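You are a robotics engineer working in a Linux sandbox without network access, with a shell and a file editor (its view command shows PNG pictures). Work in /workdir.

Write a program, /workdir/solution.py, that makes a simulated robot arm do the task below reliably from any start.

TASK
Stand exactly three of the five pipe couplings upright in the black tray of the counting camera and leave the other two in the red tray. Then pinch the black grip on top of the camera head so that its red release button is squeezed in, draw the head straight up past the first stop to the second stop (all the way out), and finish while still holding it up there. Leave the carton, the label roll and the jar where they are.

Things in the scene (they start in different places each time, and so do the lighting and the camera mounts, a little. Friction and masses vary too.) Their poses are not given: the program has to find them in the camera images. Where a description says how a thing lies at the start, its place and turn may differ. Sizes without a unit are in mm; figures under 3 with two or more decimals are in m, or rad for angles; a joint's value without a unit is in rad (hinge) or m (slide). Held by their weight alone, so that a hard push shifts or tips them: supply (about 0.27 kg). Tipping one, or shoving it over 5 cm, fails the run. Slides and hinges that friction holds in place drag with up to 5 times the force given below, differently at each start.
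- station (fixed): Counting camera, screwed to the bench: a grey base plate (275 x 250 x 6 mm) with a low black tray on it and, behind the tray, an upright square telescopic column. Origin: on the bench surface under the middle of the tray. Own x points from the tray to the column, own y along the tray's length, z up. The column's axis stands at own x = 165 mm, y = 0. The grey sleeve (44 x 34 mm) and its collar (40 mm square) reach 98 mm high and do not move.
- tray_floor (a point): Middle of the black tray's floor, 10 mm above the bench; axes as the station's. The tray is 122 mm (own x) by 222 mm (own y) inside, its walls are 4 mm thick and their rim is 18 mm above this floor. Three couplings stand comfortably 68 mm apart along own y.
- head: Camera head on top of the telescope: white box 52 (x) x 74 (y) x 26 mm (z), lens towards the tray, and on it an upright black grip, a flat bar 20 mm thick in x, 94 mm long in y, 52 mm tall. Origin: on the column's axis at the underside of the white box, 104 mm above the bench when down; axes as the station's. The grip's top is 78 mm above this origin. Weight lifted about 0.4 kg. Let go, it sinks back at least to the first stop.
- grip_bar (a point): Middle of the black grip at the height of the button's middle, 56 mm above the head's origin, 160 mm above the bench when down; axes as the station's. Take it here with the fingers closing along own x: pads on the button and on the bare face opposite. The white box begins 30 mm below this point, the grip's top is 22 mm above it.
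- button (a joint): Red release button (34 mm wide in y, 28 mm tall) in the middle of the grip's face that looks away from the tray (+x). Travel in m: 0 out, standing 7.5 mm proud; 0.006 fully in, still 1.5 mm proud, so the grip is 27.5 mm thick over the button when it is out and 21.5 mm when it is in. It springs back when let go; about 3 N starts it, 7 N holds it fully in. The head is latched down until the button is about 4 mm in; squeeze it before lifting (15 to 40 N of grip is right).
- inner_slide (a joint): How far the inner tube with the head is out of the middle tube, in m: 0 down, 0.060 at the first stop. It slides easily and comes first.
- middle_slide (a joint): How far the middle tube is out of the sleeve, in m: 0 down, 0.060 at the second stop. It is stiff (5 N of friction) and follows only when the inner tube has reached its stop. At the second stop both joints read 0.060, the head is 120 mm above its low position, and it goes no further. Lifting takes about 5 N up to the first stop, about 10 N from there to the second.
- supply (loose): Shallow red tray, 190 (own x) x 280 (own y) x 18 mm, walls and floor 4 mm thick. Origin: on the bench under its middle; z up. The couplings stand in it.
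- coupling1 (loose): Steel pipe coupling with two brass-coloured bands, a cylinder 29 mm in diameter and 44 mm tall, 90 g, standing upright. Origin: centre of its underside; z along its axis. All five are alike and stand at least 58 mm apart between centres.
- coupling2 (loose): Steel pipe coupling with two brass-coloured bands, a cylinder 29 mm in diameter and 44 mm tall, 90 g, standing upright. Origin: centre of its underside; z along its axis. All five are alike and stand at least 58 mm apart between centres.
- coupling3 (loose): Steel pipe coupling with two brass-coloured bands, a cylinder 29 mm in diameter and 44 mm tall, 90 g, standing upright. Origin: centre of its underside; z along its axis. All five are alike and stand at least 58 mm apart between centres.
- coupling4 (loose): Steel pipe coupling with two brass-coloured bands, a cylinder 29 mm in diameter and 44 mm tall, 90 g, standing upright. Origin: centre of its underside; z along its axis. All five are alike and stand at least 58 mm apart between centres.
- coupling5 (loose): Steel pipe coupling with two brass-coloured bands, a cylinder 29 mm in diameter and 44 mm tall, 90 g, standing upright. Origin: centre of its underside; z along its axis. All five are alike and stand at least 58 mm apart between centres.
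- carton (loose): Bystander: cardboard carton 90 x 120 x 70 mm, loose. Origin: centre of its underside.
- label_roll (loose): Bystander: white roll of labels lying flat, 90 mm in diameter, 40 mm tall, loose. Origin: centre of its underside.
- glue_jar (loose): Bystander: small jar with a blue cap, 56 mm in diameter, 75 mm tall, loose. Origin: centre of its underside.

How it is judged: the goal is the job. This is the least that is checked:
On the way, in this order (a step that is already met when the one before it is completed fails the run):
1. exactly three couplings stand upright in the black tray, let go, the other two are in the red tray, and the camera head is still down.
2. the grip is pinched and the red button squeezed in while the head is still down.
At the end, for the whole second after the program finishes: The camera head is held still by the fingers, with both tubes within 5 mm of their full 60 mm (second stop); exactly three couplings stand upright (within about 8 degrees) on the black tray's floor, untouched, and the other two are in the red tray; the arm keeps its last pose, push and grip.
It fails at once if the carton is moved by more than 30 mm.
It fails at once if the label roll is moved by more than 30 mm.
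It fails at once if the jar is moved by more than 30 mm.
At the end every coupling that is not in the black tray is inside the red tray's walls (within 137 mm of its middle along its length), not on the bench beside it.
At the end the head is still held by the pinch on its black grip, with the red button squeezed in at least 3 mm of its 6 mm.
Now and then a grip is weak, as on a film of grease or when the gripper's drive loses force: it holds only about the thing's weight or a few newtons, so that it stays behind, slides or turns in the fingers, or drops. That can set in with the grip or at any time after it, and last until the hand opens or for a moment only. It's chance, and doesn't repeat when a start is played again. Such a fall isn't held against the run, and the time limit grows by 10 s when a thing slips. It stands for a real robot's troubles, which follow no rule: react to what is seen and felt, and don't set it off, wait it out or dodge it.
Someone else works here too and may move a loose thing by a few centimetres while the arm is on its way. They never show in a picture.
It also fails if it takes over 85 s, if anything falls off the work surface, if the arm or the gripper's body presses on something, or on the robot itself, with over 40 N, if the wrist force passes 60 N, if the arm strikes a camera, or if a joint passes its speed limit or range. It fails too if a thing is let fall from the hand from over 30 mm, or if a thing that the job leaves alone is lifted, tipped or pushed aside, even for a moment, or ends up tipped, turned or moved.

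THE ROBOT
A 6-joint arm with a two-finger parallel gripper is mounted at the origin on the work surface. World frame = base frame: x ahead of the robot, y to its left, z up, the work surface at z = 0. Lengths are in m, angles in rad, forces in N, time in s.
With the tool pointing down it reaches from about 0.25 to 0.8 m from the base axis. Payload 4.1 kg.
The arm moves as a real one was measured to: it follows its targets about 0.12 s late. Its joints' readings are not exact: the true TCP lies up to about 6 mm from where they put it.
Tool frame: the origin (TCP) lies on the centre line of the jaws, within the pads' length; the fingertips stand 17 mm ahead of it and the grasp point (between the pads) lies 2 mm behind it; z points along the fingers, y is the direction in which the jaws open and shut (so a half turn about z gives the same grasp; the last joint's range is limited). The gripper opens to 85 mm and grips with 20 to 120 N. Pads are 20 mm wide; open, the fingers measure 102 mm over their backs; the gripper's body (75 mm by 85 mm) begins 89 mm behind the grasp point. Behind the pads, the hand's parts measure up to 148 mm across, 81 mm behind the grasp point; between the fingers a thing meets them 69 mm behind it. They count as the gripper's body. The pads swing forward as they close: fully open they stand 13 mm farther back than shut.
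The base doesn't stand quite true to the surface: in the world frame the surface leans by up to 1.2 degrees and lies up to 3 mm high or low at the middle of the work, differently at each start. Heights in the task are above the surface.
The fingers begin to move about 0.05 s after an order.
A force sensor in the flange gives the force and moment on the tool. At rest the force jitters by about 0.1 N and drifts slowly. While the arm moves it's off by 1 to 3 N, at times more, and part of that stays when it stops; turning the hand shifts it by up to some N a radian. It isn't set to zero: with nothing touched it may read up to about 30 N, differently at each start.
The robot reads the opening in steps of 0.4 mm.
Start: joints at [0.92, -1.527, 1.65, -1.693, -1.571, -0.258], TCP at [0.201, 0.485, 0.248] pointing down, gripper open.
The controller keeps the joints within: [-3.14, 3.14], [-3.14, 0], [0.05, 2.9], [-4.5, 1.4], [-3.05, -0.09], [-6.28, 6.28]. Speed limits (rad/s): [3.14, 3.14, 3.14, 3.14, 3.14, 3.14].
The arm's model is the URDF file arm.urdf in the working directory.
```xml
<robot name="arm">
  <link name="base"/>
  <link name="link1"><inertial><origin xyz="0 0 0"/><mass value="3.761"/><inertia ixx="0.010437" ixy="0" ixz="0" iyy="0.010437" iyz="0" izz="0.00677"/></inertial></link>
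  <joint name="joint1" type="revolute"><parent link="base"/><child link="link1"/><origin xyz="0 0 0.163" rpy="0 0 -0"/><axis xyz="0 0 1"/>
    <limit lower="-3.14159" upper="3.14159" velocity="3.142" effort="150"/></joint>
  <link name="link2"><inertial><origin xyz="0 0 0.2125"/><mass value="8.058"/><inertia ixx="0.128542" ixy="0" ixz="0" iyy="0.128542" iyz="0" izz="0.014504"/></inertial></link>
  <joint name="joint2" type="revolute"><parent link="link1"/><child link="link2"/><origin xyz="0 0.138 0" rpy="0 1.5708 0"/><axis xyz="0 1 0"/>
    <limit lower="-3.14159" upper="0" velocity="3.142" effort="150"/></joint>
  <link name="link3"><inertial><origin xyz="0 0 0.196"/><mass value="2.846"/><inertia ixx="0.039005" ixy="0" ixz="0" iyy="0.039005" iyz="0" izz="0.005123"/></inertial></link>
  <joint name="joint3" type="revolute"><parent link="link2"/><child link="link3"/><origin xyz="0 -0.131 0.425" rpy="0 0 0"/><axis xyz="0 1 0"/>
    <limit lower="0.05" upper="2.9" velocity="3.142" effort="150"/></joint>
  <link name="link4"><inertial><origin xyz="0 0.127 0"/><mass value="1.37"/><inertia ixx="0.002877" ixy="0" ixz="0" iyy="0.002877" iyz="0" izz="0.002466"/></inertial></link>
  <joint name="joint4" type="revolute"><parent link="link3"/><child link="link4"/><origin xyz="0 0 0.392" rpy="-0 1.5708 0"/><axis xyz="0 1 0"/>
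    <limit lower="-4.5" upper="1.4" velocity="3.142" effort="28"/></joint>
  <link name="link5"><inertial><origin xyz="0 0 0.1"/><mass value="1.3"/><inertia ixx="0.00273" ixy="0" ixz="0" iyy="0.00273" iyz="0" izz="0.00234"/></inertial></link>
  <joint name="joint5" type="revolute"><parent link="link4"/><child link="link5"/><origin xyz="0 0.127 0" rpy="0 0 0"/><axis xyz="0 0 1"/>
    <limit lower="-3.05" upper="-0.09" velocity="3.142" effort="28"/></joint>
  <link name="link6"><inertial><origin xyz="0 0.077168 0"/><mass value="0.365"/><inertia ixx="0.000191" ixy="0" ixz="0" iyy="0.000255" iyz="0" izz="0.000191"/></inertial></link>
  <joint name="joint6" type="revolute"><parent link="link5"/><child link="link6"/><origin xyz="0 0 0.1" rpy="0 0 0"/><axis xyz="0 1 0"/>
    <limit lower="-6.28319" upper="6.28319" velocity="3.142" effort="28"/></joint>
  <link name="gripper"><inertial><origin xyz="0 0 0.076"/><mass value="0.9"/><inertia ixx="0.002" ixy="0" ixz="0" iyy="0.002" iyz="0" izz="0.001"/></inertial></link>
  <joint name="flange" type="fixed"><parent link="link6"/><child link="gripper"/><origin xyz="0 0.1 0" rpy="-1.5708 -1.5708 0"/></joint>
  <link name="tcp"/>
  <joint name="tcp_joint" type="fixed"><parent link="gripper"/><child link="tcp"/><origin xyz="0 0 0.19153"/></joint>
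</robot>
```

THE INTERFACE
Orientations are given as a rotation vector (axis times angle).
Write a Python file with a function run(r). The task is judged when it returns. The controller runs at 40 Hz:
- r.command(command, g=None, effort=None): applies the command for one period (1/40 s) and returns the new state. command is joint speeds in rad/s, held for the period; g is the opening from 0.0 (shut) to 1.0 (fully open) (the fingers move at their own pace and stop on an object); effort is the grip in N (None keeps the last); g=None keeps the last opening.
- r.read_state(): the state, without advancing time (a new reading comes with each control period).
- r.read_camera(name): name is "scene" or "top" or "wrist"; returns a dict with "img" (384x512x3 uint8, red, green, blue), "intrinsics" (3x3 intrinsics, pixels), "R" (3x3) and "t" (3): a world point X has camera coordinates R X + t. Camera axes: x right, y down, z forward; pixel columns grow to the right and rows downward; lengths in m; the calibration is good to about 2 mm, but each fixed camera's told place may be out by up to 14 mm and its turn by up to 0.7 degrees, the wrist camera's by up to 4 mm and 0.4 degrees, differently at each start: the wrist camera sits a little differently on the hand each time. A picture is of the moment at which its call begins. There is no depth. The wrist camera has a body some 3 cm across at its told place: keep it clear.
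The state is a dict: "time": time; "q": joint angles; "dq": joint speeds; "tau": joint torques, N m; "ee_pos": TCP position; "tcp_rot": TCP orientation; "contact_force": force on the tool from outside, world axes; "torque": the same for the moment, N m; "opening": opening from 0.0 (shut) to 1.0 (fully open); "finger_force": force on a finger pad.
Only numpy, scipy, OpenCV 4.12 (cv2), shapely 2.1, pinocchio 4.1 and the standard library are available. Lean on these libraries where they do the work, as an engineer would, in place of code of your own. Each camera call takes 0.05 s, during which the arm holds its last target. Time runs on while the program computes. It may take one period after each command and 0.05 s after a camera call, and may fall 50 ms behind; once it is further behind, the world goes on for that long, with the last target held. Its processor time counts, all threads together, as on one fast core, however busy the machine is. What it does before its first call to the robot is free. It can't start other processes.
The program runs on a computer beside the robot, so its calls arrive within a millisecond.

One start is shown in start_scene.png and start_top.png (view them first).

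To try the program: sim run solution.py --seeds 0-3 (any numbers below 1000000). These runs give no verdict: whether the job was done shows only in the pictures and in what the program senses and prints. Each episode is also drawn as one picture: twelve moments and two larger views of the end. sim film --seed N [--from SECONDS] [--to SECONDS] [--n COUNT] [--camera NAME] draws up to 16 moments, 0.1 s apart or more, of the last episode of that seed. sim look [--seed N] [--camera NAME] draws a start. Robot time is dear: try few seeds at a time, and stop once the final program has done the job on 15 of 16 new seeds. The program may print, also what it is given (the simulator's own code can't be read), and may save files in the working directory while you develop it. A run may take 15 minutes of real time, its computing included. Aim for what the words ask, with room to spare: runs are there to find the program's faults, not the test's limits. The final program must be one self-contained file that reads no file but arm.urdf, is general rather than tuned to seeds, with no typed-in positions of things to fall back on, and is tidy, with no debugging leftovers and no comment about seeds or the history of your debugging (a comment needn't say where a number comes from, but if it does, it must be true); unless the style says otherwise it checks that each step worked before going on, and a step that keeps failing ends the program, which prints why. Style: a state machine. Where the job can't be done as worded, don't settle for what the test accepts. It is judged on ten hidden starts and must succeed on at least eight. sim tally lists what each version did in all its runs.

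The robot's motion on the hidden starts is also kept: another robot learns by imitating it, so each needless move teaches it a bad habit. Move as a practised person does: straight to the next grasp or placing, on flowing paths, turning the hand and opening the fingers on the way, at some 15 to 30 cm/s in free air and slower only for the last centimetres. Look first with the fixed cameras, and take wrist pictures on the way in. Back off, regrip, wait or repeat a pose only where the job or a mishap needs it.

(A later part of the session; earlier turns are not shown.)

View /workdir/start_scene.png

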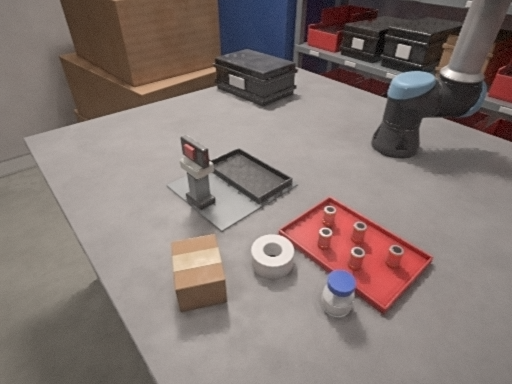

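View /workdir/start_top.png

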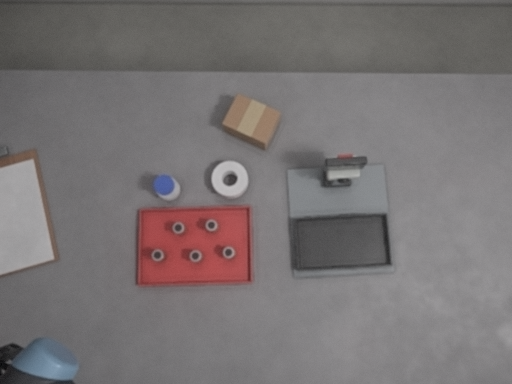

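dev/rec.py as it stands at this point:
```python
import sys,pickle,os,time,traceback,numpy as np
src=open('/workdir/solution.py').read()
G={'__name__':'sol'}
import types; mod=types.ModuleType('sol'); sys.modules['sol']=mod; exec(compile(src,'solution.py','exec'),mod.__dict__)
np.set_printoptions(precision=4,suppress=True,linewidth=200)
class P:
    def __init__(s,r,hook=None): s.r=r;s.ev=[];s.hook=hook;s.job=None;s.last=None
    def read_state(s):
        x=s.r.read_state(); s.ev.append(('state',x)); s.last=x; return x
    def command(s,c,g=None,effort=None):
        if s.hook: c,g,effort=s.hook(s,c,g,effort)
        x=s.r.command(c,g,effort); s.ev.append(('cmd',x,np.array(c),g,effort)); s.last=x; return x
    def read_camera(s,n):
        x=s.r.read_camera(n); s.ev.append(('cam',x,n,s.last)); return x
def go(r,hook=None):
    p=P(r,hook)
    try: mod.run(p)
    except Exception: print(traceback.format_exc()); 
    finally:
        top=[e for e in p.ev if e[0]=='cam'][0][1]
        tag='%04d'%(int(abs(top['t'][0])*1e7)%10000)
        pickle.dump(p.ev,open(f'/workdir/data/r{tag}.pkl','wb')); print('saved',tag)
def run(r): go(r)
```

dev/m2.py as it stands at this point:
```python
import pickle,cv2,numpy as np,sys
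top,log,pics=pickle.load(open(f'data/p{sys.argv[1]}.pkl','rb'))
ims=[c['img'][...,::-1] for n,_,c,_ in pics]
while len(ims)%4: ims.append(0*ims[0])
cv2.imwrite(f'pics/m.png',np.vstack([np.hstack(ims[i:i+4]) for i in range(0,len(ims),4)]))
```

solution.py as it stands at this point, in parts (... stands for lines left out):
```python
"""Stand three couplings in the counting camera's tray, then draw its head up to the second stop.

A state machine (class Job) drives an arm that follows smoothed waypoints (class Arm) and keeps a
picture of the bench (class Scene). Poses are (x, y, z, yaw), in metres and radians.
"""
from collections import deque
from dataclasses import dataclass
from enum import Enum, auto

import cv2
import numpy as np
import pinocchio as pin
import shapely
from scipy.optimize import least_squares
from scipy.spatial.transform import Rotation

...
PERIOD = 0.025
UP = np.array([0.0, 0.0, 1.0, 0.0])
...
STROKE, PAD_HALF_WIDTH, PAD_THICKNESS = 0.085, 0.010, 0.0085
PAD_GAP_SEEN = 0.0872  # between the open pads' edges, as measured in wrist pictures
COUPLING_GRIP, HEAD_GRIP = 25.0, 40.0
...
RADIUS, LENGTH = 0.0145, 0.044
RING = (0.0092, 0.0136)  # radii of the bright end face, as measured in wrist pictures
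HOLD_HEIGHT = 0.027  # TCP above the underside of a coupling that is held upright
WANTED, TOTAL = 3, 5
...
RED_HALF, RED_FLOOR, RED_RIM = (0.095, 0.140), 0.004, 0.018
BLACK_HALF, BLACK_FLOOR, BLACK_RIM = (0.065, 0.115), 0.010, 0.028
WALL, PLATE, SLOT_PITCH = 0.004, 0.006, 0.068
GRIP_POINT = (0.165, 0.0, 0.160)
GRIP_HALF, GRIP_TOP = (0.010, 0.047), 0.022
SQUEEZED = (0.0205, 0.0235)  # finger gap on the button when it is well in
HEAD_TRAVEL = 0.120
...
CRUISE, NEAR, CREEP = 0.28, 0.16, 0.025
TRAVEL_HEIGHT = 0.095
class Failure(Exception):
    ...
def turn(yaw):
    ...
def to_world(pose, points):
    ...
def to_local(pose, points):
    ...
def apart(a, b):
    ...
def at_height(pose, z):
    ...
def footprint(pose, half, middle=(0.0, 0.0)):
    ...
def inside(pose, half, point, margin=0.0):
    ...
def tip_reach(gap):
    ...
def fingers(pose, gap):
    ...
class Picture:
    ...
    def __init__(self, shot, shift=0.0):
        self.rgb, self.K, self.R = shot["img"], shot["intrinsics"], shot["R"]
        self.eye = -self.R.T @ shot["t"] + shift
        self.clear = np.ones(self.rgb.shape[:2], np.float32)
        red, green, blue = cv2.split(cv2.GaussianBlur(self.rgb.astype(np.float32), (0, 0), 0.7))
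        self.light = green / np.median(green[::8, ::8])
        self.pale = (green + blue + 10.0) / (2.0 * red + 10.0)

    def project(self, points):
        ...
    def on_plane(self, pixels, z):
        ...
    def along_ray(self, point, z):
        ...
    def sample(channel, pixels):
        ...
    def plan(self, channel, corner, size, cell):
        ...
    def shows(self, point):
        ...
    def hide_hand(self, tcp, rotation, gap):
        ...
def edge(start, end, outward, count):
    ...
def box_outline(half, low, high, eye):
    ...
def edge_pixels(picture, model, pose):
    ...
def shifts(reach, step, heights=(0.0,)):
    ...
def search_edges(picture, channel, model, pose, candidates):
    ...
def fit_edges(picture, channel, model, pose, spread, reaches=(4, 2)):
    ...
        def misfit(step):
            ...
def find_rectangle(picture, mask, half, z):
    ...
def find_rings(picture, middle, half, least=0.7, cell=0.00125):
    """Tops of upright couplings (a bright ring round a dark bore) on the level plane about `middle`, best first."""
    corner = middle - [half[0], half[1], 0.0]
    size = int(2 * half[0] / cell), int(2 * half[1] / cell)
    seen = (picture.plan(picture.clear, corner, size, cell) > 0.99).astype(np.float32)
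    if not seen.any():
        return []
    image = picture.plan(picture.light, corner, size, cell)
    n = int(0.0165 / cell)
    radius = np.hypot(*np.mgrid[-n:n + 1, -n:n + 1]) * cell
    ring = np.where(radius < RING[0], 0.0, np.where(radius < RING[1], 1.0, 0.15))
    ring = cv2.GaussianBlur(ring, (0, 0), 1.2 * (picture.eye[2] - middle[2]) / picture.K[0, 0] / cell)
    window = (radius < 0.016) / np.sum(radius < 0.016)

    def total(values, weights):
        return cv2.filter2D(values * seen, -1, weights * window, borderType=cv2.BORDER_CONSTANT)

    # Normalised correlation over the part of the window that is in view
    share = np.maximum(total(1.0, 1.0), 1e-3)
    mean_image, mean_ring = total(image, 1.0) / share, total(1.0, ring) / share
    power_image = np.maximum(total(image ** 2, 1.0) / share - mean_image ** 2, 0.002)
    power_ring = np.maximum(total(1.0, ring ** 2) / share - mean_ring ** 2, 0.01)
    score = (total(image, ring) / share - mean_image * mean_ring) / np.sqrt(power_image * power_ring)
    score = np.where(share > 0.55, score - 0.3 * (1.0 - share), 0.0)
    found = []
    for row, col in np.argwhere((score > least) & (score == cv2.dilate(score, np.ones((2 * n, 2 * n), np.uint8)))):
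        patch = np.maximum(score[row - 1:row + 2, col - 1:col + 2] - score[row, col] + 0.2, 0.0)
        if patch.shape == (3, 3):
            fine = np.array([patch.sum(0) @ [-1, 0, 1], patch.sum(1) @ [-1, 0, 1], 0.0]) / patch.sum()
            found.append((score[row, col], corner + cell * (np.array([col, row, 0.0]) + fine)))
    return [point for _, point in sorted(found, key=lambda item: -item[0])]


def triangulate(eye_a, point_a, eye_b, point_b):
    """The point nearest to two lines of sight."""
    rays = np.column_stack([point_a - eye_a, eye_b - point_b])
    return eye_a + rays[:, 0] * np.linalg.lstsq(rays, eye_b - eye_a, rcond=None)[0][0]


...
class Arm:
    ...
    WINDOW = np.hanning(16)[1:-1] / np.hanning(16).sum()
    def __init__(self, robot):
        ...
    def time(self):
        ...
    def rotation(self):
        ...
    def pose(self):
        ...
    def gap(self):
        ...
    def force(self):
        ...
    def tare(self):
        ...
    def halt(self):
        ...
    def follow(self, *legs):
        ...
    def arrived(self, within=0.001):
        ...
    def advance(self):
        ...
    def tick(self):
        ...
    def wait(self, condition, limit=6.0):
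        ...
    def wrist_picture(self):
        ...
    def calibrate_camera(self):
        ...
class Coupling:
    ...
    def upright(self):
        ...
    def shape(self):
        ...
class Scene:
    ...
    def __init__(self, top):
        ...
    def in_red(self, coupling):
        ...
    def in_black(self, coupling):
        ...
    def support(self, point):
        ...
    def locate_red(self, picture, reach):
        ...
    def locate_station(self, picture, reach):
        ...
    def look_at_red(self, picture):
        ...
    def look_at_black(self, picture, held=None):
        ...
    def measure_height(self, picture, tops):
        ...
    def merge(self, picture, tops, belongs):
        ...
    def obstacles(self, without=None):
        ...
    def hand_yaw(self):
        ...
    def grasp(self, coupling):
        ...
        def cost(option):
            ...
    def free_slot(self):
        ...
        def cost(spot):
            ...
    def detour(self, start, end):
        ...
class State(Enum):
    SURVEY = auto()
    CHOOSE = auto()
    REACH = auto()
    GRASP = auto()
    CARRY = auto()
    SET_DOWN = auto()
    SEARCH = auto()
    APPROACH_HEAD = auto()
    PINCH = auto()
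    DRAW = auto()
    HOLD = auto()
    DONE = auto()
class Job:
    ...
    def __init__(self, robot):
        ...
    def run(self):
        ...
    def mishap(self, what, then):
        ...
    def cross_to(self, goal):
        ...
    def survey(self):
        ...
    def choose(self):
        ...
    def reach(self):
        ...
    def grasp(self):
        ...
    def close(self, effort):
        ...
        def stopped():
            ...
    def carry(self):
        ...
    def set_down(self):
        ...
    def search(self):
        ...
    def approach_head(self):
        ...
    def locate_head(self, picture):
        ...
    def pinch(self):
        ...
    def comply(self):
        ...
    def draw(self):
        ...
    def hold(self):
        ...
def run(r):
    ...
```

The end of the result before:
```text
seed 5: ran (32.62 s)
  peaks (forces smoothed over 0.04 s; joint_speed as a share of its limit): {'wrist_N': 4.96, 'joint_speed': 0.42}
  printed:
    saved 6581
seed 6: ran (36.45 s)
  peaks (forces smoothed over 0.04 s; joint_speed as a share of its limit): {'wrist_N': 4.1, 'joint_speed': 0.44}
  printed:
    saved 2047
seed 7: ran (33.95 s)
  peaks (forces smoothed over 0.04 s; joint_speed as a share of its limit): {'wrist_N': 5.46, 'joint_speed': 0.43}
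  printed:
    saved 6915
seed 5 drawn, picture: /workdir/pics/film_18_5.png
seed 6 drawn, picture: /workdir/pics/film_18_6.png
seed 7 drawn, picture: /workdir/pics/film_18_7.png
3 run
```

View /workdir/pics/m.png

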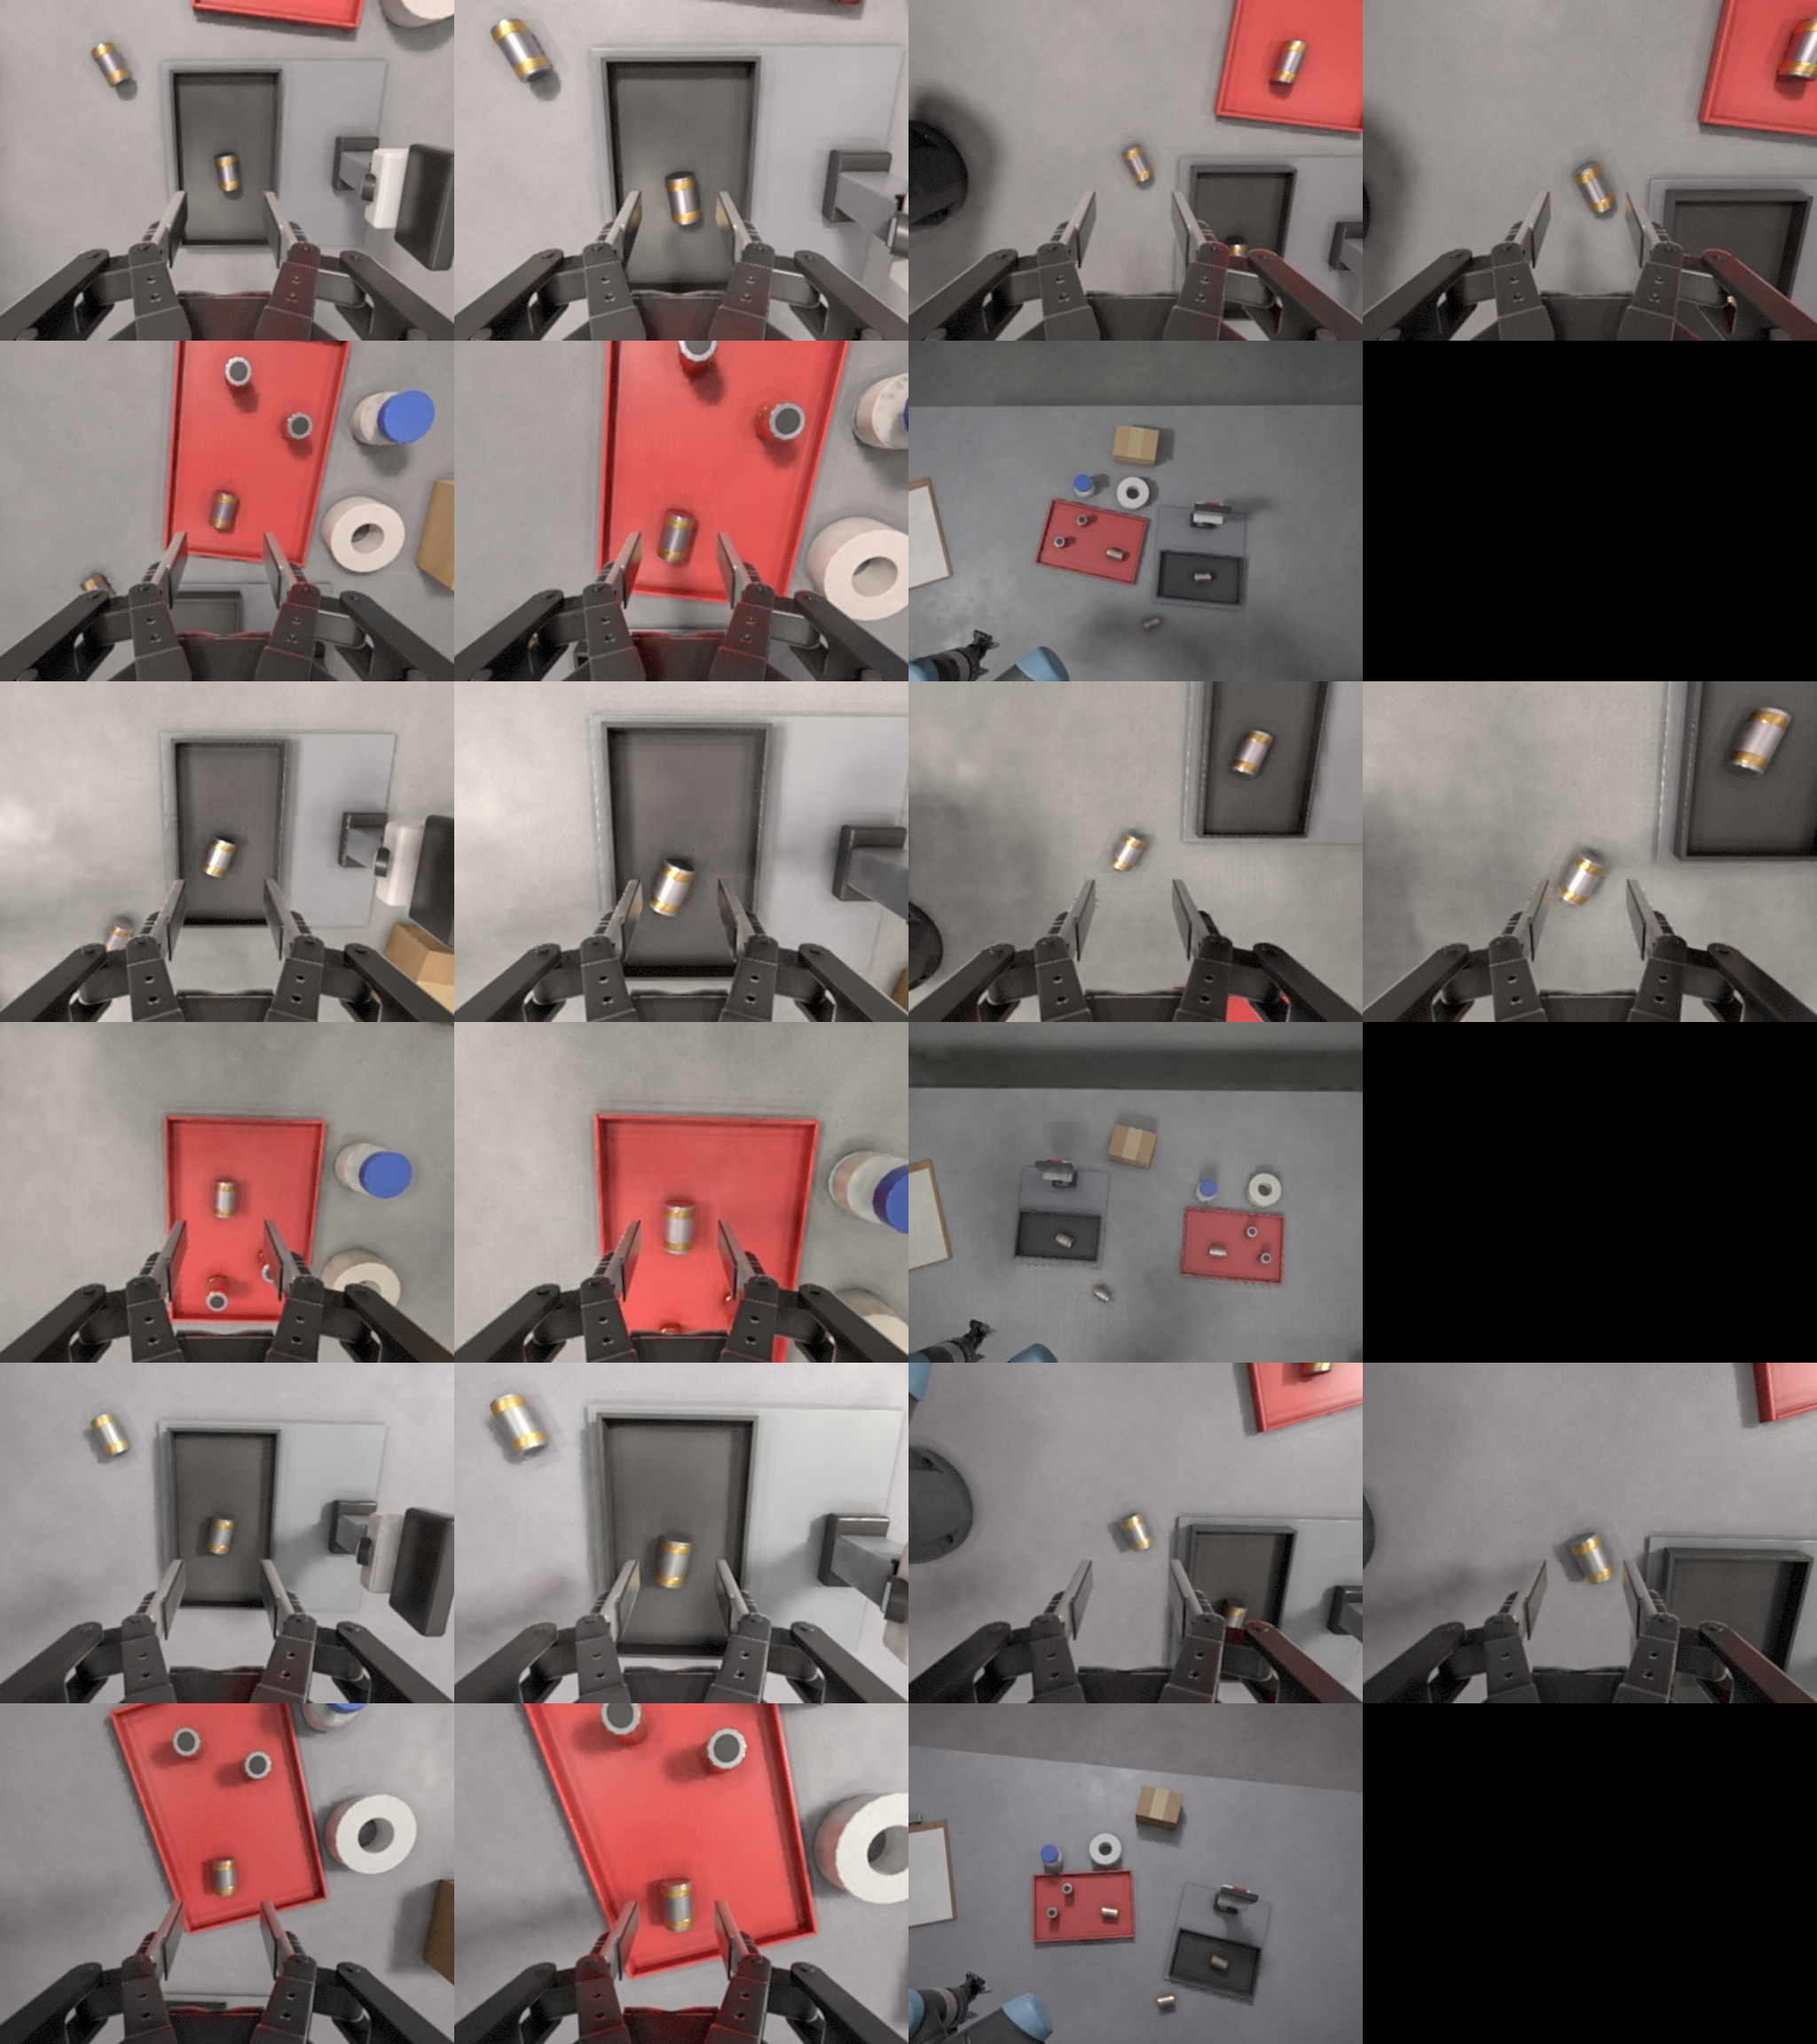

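```bash
cd /workdir; python3 - <<'E'
s=open('solution.py').read()
s=s.replace("""        self.pale = (green + blue + 10.0) / (2.0 * red + 10.0)
""","""        self.pale = (green + blue + 10.0) / (2.0 * red + 10.0)
        self.yellow = (np.minimum(red, green) - blue) / (green + 40.0)
""")
s=s.replace('''def triangulate(''','''def find_bands(picture, middle, half, cell=0.00125):
    """Middles and headings of lying couplings (two brass bands side by side) on the level plane about `middle`."""
    corner = middle - [half[0], half[1], 0.0]
    size = int(2 * half[0] / cell), int(2 * half[1] / cell)
    brass = (picture.plan(picture.yellow * picture.clear, corner, size, cell) > 0.13).astype(np.uint8)
    _, _, stats, centres = cv2.connectedComponentsWithStats(brass)
    bands = [(area, corner + np.append(centre * cell, 0.0))
             for area, centre in zip(stats[1:, cv2.CC_STAT_AREA] * cell ** 2, centres[1:]) if 50e-6 < area < 350e-6]
    pairs = [(min(area_a, area_b), (a + b) / 2, np.arctan2(b[1] - a[1], b[0] - a[0]), apart(a, b),max(area_a, area_b))
             for (area_a, a), (area_b, b) in combinations(bands, 2) if 0.022 < apart(a, b) < 0.036]
    return sorted(pairs, key=lambda pair: -pair[0])


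def triangulate(''').replace("from enum import Enum, auto\n","from enum import Enum, auto\nfrom itertools import combinations\n")
s=s.replace("return [point for _, point in sorted(found, key=lambda item: -item[0])]","global SC; SC=sorted([f[0] for f in found])[::-1]\n    return [point for _, point in sorted(found, key=lambda item: -item[0])]")
open('dev/s2.py','w').write(s)
E
cat > dev/load.py <<'E'
import pickle,numpy as np
from scipy.spatial.transform import Rotation
def load(m,tag):
    ev=[e for e in pickle.load(open(f'/workdir/data/r{tag}.pkl','rb')) if e[0]=='cam']
    class R:
        def read_state(s): return ev[1][3]
        def read_camera(s,n): return ev[1][1]
    a=m.Arm(R()); a.calibrate_camera(); out=[]
    for e in ev[2:]:
        a.state=e[3]
        if e[2]=='wrist':
            p=m.Picture(e[1],a.rotation@a.mount); p.hide_hand(a.state['ee_pos'],a.rotation,a.gap)
        else: p=m.Picture(e[1])
        p.name=e[2];p.tcp=a.pose;p.time=a.time;p.gap=a.gap; out.append(p)
    return m.Picture(ev[0][1]),out
E
cat > dev/t3.py <<'E'
import sys; sys.path.insert(0,'dev')
import s2 as m, cv2, numpy as np
from load import load
ims=[]
for tag in ('6581','2047','6915','0531','5526','6196'):
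    top,P=load(m,tag)
    for i,p in enumerate(P[-7:]):
        im=p.rgb[...,::-1].copy()
        mid,half=(p.tcp[:2]+[0,.05],(.25,.2)) if p.name=='wrist' else ((.45,0),(.3,.45))
        for x,s in zip(m.find_rings(p,np.r_[mid,.052],half,.6),m.SC): cv2.putText(im,'%d'%(s*100),tuple(int(v) for v in p.project(x)+[8,0]),0,.55,(0,255,0) if s>.7 else (255,0,0),2)
        for b in m.find_bands(p,np.r_[mid,.03],half):
            d=.03*np.array([np.cos(b[2]),np.sin(b[2]),0]); u=p.project(np.array([b[1]-d,b[1]+d])).astype(int); cv2.line(im,tuple(u[0]),tuple(u[1]),(0,0,255),1)
            print(tag,i,b[1].round(3),round(b[2]%np.pi,2),'%.0f %.0f %.1f'%(b[0]*1e6,b[4]*1e6,b[3]*1e3))
        if i in (0,2,4,6): ims.append(im)
cv2.imwrite('pics/m.png',np.vstack([np.hstack(ims[i:i+4]) for i in range(0,len(ims),4)]))
E
python3 dev/t3.py
```

View /workdir/pics/m.png

```text
6581 0 [ 0.429 -0.158  0.03 ] 1.64 219 239 30.7
6581 0 [ 0.31  -0.013  0.03 ] 1.94 206 220 30.1
6581 1 [ 0.429 -0.159  0.03 ] 1.63 216 236 30.8
6581 1 [ 0.312 -0.013  0.03 ] 1.95 211 220 29.9
6581 2 [0.493 0.087 0.03 ] 1.23 225 242 30.5
6581 2 [ 0.307 -0.013  0.03 ] 1.94 194 206 29.9
6581 3 [ 0.308 -0.013  0.03 ] 1.93 192 208 29.7
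6581 3 [0.487 0.088 0.03 ] 1.46 111 225 30.1
6581 4 [0.494 0.084 0.03 ] 1.24 219 222 30.5
6581 5 [0.494 0.084 0.03 ] 1.24 205 214 30.7
2047 0 [0.491 0.217 0.03 ] 1.16 202 209 31.5
2047 1 [0.49  0.215 0.03 ] 1.15 216 222 32.1
2047 2 [0.494 0.223 0.03 ] 1.16 213 219 31.4
2047 2 [0.345 0.113 0.03 ] 1.04 194 209 30.7
2047 3 [0.495 0.224 0.03 ] 1.17 236 241 31.8
2047 3 [0.345 0.112 0.03 ] 1.03 200 208 30.9
2047 4 [ 0.464 -0.207  0.03 ] 1.5 191 200 30.7
2047 5 [ 0.464 -0.208  0.03 ] 1.5 198 203 31.1
6915 0 [ 0.399 -0.204  0.03 ] 1.25 239 247 30.4
6915 0 [ 0.288 -0.07   0.03 ] 1.9 213 223 29.6
6915 1 [ 0.399 -0.205  0.03 ] 1.25 233 238 30.5
6915 1 [ 0.29 -0.07  0.03] 1.89 209 220 29.3
6915 2 [ 0.285 -0.068  0.03 ] 1.91 208 220 29.5
6915 3 [ 0.285 -0.067  0.03 ] 1.9 195 214 29.5
6915 4 [0.505 0.108 0.03 ] 1.56 230 241 30.5
6915 5 [0.505 0.108 0.03 ] 1.55 222 228 30.6
0531 3 [ 0.546 -0.181  0.03 ] 2.31 211 214 25.1
```

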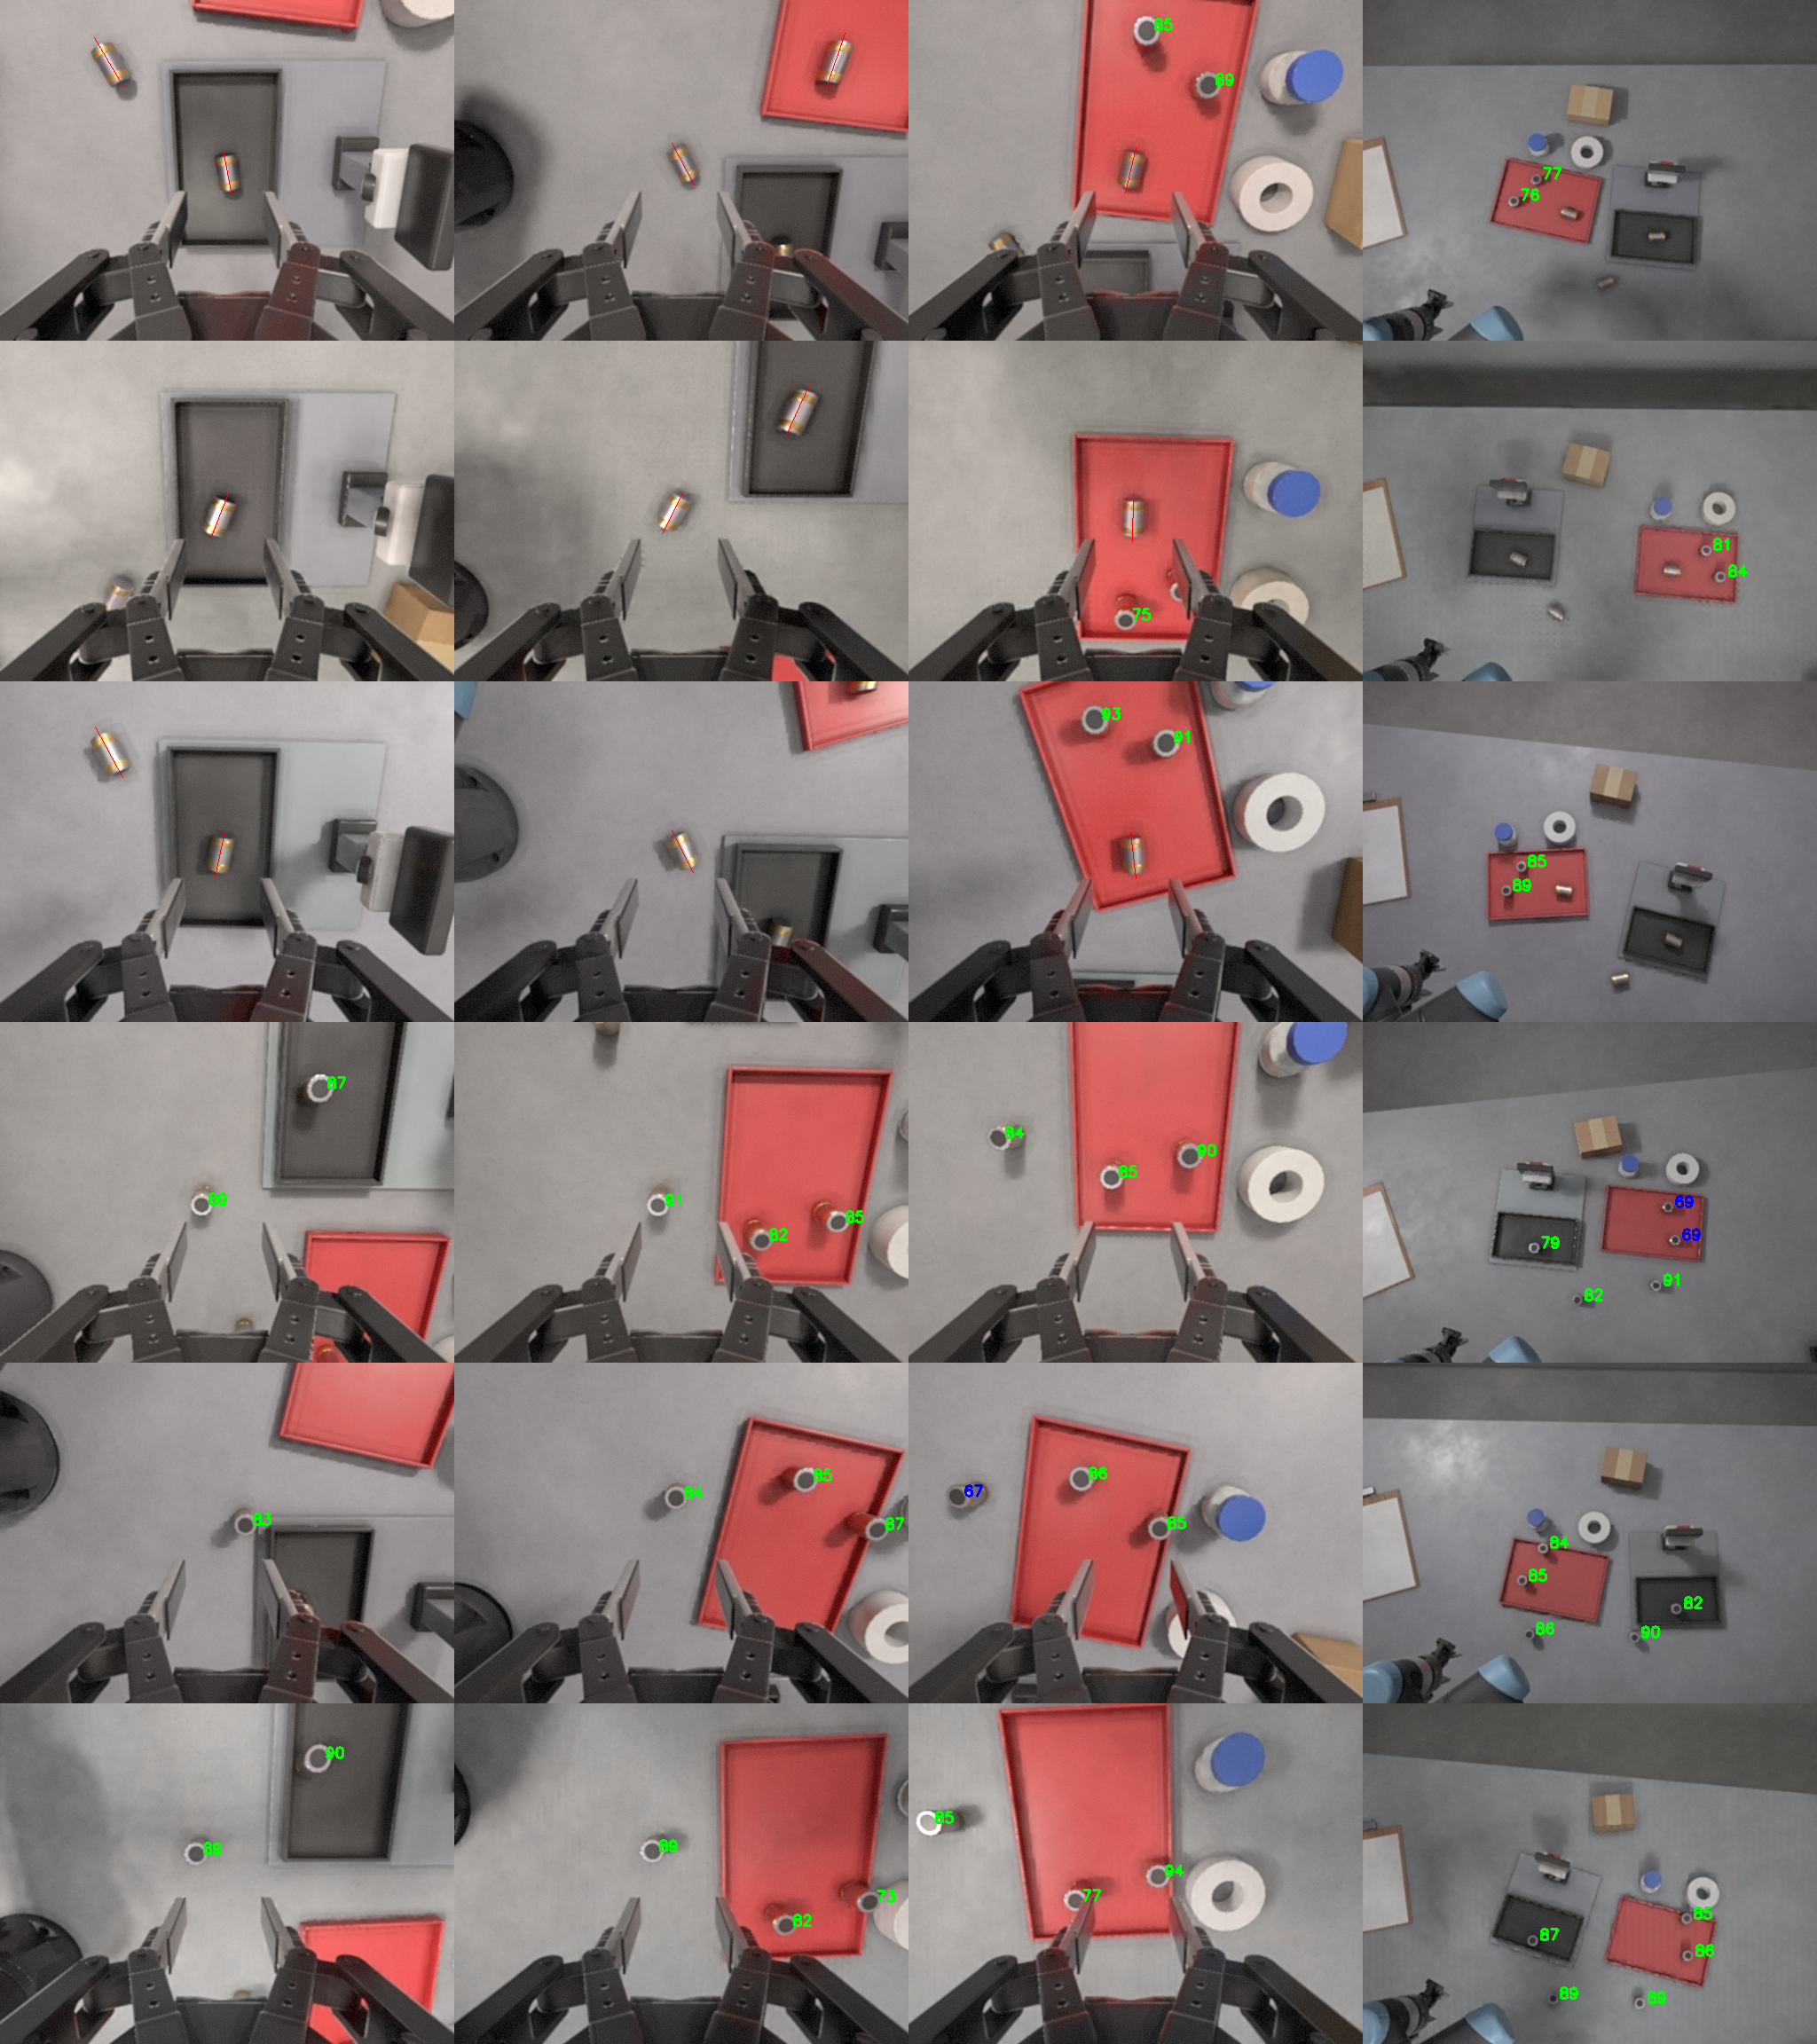

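```bash
cd /workdir; cat > dev/t4.py <<'E'
import sys; sys.path.insert(0,'dev')
import s2 as m, cv2, numpy as np, time
from load import load
np.set_printoptions(precision=1,suppress=True,linewidth=200)
def score(p,model,pose,c,var):
    _, normal = m.edge_pixels(p, model, pose)
    at = p.project(m.to_world(pose, model[:, 0]) + c[:, None])
    S=lambda k,ch=p.light:p.sample(ch,at+k*normal)
    if var==0: con=S(2.5)-S(-2.5)
    if var==1: con=S(2.5)-np.maximum(S(-2.5),S(-8))
    if var==2: con=np.minimum(S(2.5),S(6))-np.maximum(S(-2.5),S(-8))
    if var==3: con=(S(2.5)+S(7)-S(-2.5)-S(-7))/2
    return np.mean(np.clip(con,-.1,.6)*S(7,p.clear)*S(-7,p.clear),1)
for tag in ('0913','6581','2047','6915','0531','5526','6196'):
    top,P=load(m,tag); sc=m.Scene(top); c=m.shifts(.036,.003); tot=[0]*4
    print(tag,sc.station*1000)
    for p in P:
        if p.name!='wrist':
            d=cv2.GaussianBlur(p.yellow-top.yellow,(0,0),2); pk=np.argwhere((d>.03)&(d==cv2.dilate(d,np.ones((21,21)))))
            print('   hints',[(tuple(int(v) for v in k[::-1]),round(float(d[tuple(k)]),2)) for k in pk]); continue
        if m.apart(p.tcp,sc.station)>.25: continue
        model=m.box_outline(m.BLACK_HALF,m.PLATE,m.BLACK_RIM,m.to_local(sc.station,p.eye)); o=''
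        for v in range(4):
            s=score(p,model,sc.station,c,v)-.05*np.linalg.norm(c,axis=1); tot[v]=tot[v]+s
            o+=' | %4.0f %4.0f %.2f (%3.0f %3.0f)'%(*c[s.argmax()][:2]*1000,s.max(),*c[tot[v].argmax()][:2]*1000)
        print('  %5.1f'%p.time,(m.to_local(sc.station,p.tcp[:3])*1000).round(),'\t',o)
top,P=load(m,'0913')
for p in P[-3:]:
    head=np.array([0.5796,0.1177,0.1612,-0.2382]); model=m.box_outline(m.GRIP_HALF,m.GRIP_TOP,m.GRIP_TOP,np.zeros(3))
    h=m.search_edges(p,p.light,model,head,m.shifts(.002,.002,np.arange(-.006,.126,.002))); print(p.tcp*1000,h*1000,[x*1000 for x in m.fit_edges(p,p.light,model,h,(.001,.001,.005,.005))])
E
python3 dev/t4.py
```

```text
0913 [ 428.5  164.3    0.  -266.5]
    2.4 [  55. -171.  124.] 	  |  -15  -15 0.14 (-15 -15) |  -12  -18 0.14 (-12 -18) |  -12  -18 0.14 (-12 -18) |  -12  -18 0.19 (-12 -18)
    5.6 [  1. -60.  95.] 	  |   -9   -9 0.17 (-12 -18) |   -9   -9 0.15 (-12 -18) |   -9   -9 0.15 (-12 -18) |   -9   -9 0.24 (-12 -18)
    5.9 [-1. 14. 95.] 	  |  -12   -6 0.19 (-12  -6) |  -12   -6 0.16 ( -9  -6) |   -9   -6 0.16 ( -9  -6) |   -9   -6 0.27 ( -9  -6)
    8.7 [ 104. -201.   99.] 	  |   -3  -24 0.11 ( -9  -9) |   -3  -24 0.10 (-12 -18) |   -3  -24 0.10 (-12 -18) |   -3  -24 0.16 (-12 -21)
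   11.7 [  11. -126.   99.] 	  |   -6   -3 0.18 ( -9   0) |   -6   -3 0.14 (-12 -18) |   -6   -3 0.14 (-12 -18) |   -6   -3 0.22 (-12 -18)
   12.0 [ -8. -50.  99.] 	  |   -9   -6 0.18 ( -9  -9) |   -9   -9 0.16 (-12 -18) |   -9   -9 0.16 (-12 -18) |   -9   -9 0.26 ( -9  -6)
   17.2 [  58. -186.   98.] 	  |  -12  -18 0.13 (-12 -18) |  -12  -18 0.12 (-12 -18) |  -12  -18 0.12 (-12 -18) |  -15  -18 0.17 (-12 -18)
   17.6 [  17. -119.   98.] 	  |   -6   -3 0.16 (-12 -18) |  -12  -24 0.12 (-12 -18) |  -12  -24 0.12 (-12 -18) |   -6   -3 0.20 (-12 -18)
   19.5 [ 38. -66. 168.] 	  |   -9   -3 0.20 ( -9   0) |  -12   -9 0.17 (-12 -18) |   -9   -3 0.17 (-12 -18) |   -9   -9 0.27 (-12 -18)
   20.1 [134. -27. 224.] 	  |  -12   -6 0.37 ( -9  -3) |  -12   -3 0.32 ( -9  -3) |  -12   -3 0.31 ( -9  -3) |   -9   -6 0.44 ( -9  -6)
   24.1 [158.  -6. 279.] 	  |  -12   -6 0.42 (-12  -6) |  -12   -6 0.34 ( -9  -6) |  -12   -6 0.34 ( -9  -6) |   -9   -6 0.48 ( -9  -6)
6581 [ 425.  -144.8   -0.  -115.9]
    2.4 [ 42. 242.  98.] 	  |   21    9 0.06 ( 21   9) |   27    9 0.03 ( 27   9) |   27    9 0.03 ( 27   9) |   30   12 0.06 ( 30  12)
    9.6 [ 35. 162. 103.] 	  |    3   -3 0.09 (  3  -3) |    3   -3 0.09 (  3  -3) |    3   -3 0.09 (  3  -3) |    3   -3 0.12 (  3  -3)
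   17.4 [-37. 223. 105.] 	  |  -12   -3 0.11 ( -3  -3) |  -15   -3 0.11 (-12  -3) |  -15   -3 0.11 ( -3  -3) |   -6   -3 0.12 (  3  -3)
   25.0 [  2.   7. 200.] 	  |    3   -6 0.28 (  3  -6) |    3   -6 0.26 (  3  -6) |    3   -6 0.26 (  3  -6) |    3   -6 0.41 (  3  -3)
   25.8 [  1.   6. 101.] 	  |    3   -6 0.19 (  3  -6) |    3   -6 0.19 (  3  -6) |    3   -6 0.19 (  3  -6) |    3   -6 0.30 (  3  -3)
   26.9 [-138.  126.  200.] 	  |    0  -12 0.15 (  3  -6) |    3   -3 0.14 (  3  -6) |    3   -3 0.14 (  3  -6) |    3   -6 0.17 (  3  -3)
   27.8 [-139.  126.  101.] 	  |    3   -3 0.10 (  3  -6) |    3   -3 0.10 (  3  -3) |    3   -3 0.10 (  3  -3) |    3   -3 0.13 (  3  -3)
   hints [((226, 238), 0.07), ((239, 240), 0.08), ((338, 265), 0.08), ((325, 268), 0.07), ((267, 320), 0.09), ((33, 357), 0.24), ((41, 383), 0.25)]
2047 [500.  237.5   0.  -57.9]
   27.9 [ -0.  -1. 200.] 	  |    6    0 0.29 (  6   0) |    3    0 0.23 (  3   0) |    3    0 0.23 (  3   0) |    3    0 0.34 (  3   0)
   28.8 [ -0.  -0. 101.] 	  |    3    0 0.23 (  6   0) |    3    0 0.22 (  3   0) |    6    0 0.21 (  3   0) |    3    0 0.34 (  3   0)
   29.9 [-139. -119.  200.] 	  |    3    3 0.24 (  3   0) |    3    0 0.22 (  3   0) |    3    0 0.22 (  3   0) |    6    0 0.29 (  6   0)
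   30.7 [-140. -120.  101.] 	  |    6    3 0.13 (  6   0) |    6    0 0.12 (  6   0) |    6    0 0.12 (  6   0) |    6    0 0.19 (  6   0)
   hints [((169, 243), 0.06), ((181, 247), 0.05), ((342, 258), 0.05), ((355, 259), 0.06), ((212, 303), 0.06), ((224, 309), 0.06), ((40, 376), 0.24)]
6915 [ 400.5 -194.9    0.  -115.9]
   26.1 [  4.   7. 200.] 	  |    0    3 0.31 (  0   3) |    0    3 0.29 (  0   3) |    0    3 0.29 (  0   3) |    3    3 0.41 (  3   3)
   26.9 [  3.   6. 101.] 	  |    0    6 0.24 (  0   6) |    0    6 0.23 (  0   6) |    0    6 0.21 (  0   3) |    3    6 0.29 (  3   3)
   28.1 [-136.  126.  200.] 	  |    3    3 0.15 (  0   6) |    3    3 0.15 (  0   6) |    3    3 0.15 (  3   3) |    0    3 0.18 (  3   3)
   28.9 [-137.  126.  101.] 	  |    6    3 0.12 (  0   6) |    3    3 0.10 (  3   3) |    3    3 0.10 (  3   3) |    6    3 0.14 (  3   3)
   hints [((220, 235), 0.09), ((232, 236), 0.08), ((344, 290), 0.09), ((356, 295), 0.09), ((296, 334), 0.11), ((284, 337), 0.12), ((32, 344), 0.24)]
0531 [ 523.2  196.8    0.  -204.9]
    2.2 [ -28. -159.  125.] 	  |  -15  -24 0.19 (-15 -24) |  -15  -24 0.19 (-15 -24) |  -15  -24 0.19 (-15 -24) |  -15  -24 0.27 (-15 -24)
    2.6 [  26. -220.  105.] 	  |  -18  -27 0.13 (-18 -27) |  -18  -27 0.12 (-15 -24) |  -18  -27 0.11 (-15 -24) |  -15  -30 0.18 (-15 -24)
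    5.2 [ -7. -16.  95.] 	  |  -15   -6 0.28 (-12   0) |  -12   -6 0.26 (-15 -24) |  -12   -6 0.26 (-15 -27) |  -12   -3 0.40 (-15 -24)
    7.7 [  70. -181.   95.] 	  |  -15  -27 0.21 (-12   0) |  -15  -27 0.21 (-15 -27) |  -15  -27 0.21 (-15 -27) |  -15  -27 0.26 (-15 -24)
   11.6 [-127. -132.   95.] 	  |  -15  -18 0.17 (-12   0) |  -15  -18 0.16 (-15 -24) |  -15  -18 0.16 (-15 -24) |  -15  -18 0.21 (-15 -24)
   14.0 [ -40. -239.   95.] 	  |  -18  -27 0.10 (-15 -27) |  -18  -27 0.09 (-15 -27) |  -18  -27 0.09 (-15 -27) |  -18  -27 0.14 (-15 -24)
   30.0 [-10.  -4. 200.] 	  |  -12   -6 0.33 (-12  -9) |  -12   -6 0.31 (-15 -27) |  -12   -6 0.31 (-12  -6) |  -12   -6 0.42 (-15 -24)
   30.8 [-10.  -4. 101.] 	  |  -12   -3 0.24 (-12  -9) |  -12   -3 0.22 (-12  -6) |  -12   -3 0.22 (-12  -6) |  -12   -3 0.37 (-12  -6)
   32.0 [-139. -123.  200.] 	  |  -15  -21 0.27 (-12  -9) |  -15  -24 0.24 (-12  -6) |  -15  -24 0.24 (-12  -6) |  -15  -21 0.32 (-12  -6)
   32.8 [-140. -124.  101.] 	  |  -15  -18 0.15 (-12  -9) |  -15  -18 0.15 (-12  -6) |  -15  -18 0.15 (-12  -6) |  -15  -18 0.20 (-12  -3)
   hints [((63, 373), 0.24)]
5526 [ 418.8 -202.5    0.    33.3]
    4.7 [ 4. 27. 95.] 	  |   -6    6 0.22 ( -6   6) |   -6    6 0.15 ( -6   6) |   -6    6 0.15 ( -6   6) |   -6    6 0.27 ( -6   6)
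    7.0 [ 62. 185.  95.] 	  |   -3   12 0.12 ( -6   6) |   -3   12 0.12 ( -3  12) |   -3   12 0.12 ( -3  12) |    0   12 0.16 ( -6   9)
   11.2 [-115.  142.   95.] 	  |   -3   12 0.10 ( -6  12) |   -6   12 0.10 ( -3  12) |   -6   12 0.10 ( -3  12) |   -6   12 0.12 ( -6   9)
   30.0 [  4.  15. 200.] 	  |   -3    6 0.25 ( -6  12) |   -3    9 0.22 ( -3  12) |   -3    9 0.22 ( -3  12) |   -3    9 0.36 ( -6   9)
   30.8 [  3.  14. 101.] 	  |   -6    6 0.23 ( -6  12) |   -6   12 0.18 ( -3  12) |   -6    6 0.17 ( -3  12) |   -6   12 0.29 ( -6   9)
   32.0 [-126.  133.  200.] 	  |   -6   12 0.16 ( -6  12) |   -6   12 0.16 ( -3  12) |   -6   12 0.16 ( -3  12) |  -21    9 0.19 ( -6   9)
   32.8 [-127.  134.  101.] 	  |   -3   12 0.11 ( -6  12) |   -3   12 0.10 ( -3  12) |   -3   12 0.10 ( -3  12) |   -6   12 0.13 ( -6   9)
   hints [((61, 357), 0.23)]
6196 [ 453.6  178.3    0.  -206.8]
    2.2 [ -29. -161.  126.] 	  |    6   -3 0.12 (  6  -3) |    6   -6 0.12 (  6  -6) |    6   -6 0.12 (  6  -6) |    6   -3 0.20 (  6  -3)
    2.5 [  20. -233.  105.] 	  |    6    6 0.05 (  6  -6) |    3   -6 0.05 (  6  -6) |    3   -6 0.05 (  6  -6) |    3  -18 0.08 (  6  -3)
    5.6 [  3. -14.  95.] 	  |    6   -6 0.21 (  6  -6) |    6   -6 0.18 (  6  -6) |    6   -6 0.18 (  6  -6) |    6   -3 0.32 (  6  -3)
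    8.1 [  75. -187.   95.] 	  |    6   -3 0.11 (  6  -6) |    6   -3 0.11 (  6  -6) |    6   -3 0.11 (  6  -6) |    6   -3 0.18 (  6  -3)
   11.2 [-119. -128.   95.] 	  |    6    0 0.12 (  6  -6) |    9   -3 0.11 (  6  -6) |    9   -3 0.11 (  6  -6) |    6   -3 0.18 (  6  -3)
   30.1 [  0.  -1. 200.] 	  |    6   -9 0.25 (  6  -6) |    9   -6 0.21 (  6  -6) |    9   -6 0.21 (  6  -6) |    6   -3 0.34 (  6  -3)
   30.9 [ -0.  -0. 101.] 	  |    6   -6 0.16 (  6  -6) |    9   -6 0.13 (  6  -6) |    9   -6 0.13 (  6  -6) |    6   -6 0.22 (  6  -3)
   32.1 [-129. -119.  200.] 	  |    9   -3 0.26 (  6  -6) |    9   -3 0.23 (  6  -6) |    9   -3 0.23 (  6  -6) |   12   -6 0.34 (  6  -3)
   32.9 [-130. -120.  101.] 	  |    9   -3 0.13 (  6  -6) |    9   -3 0.12 (  6  -6) |    9   -3 0.12 (  6  -6) |    6   -6 0.19 (  6  -3)
   hints [((359, 249), 0.04), ((33, 337), 0.23), ((56, 354), 0.23)]
[ 447.7   90.9  168.4 1335. ] [ 579.6  117.7  157.2 -238.2] [array([ 578.7,  118.1,  159.3, -238.5]), np.float64(285.7142857142857)]
[ 550.7  102.8  224.4 1335. ] [ 579.6  117.7  161.2 -238.2] [array([ 579.6,  117.7,  161.1, -238.2]), np.float64(732.1428571428571)]
[ 579.6  116.5  279.4 1332. ] [ 577.6  115.7  277.2 -238.2] [array([ 577.9,  114.5,  275. , -238.6]), np.float64(321.42857142857144)]
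```

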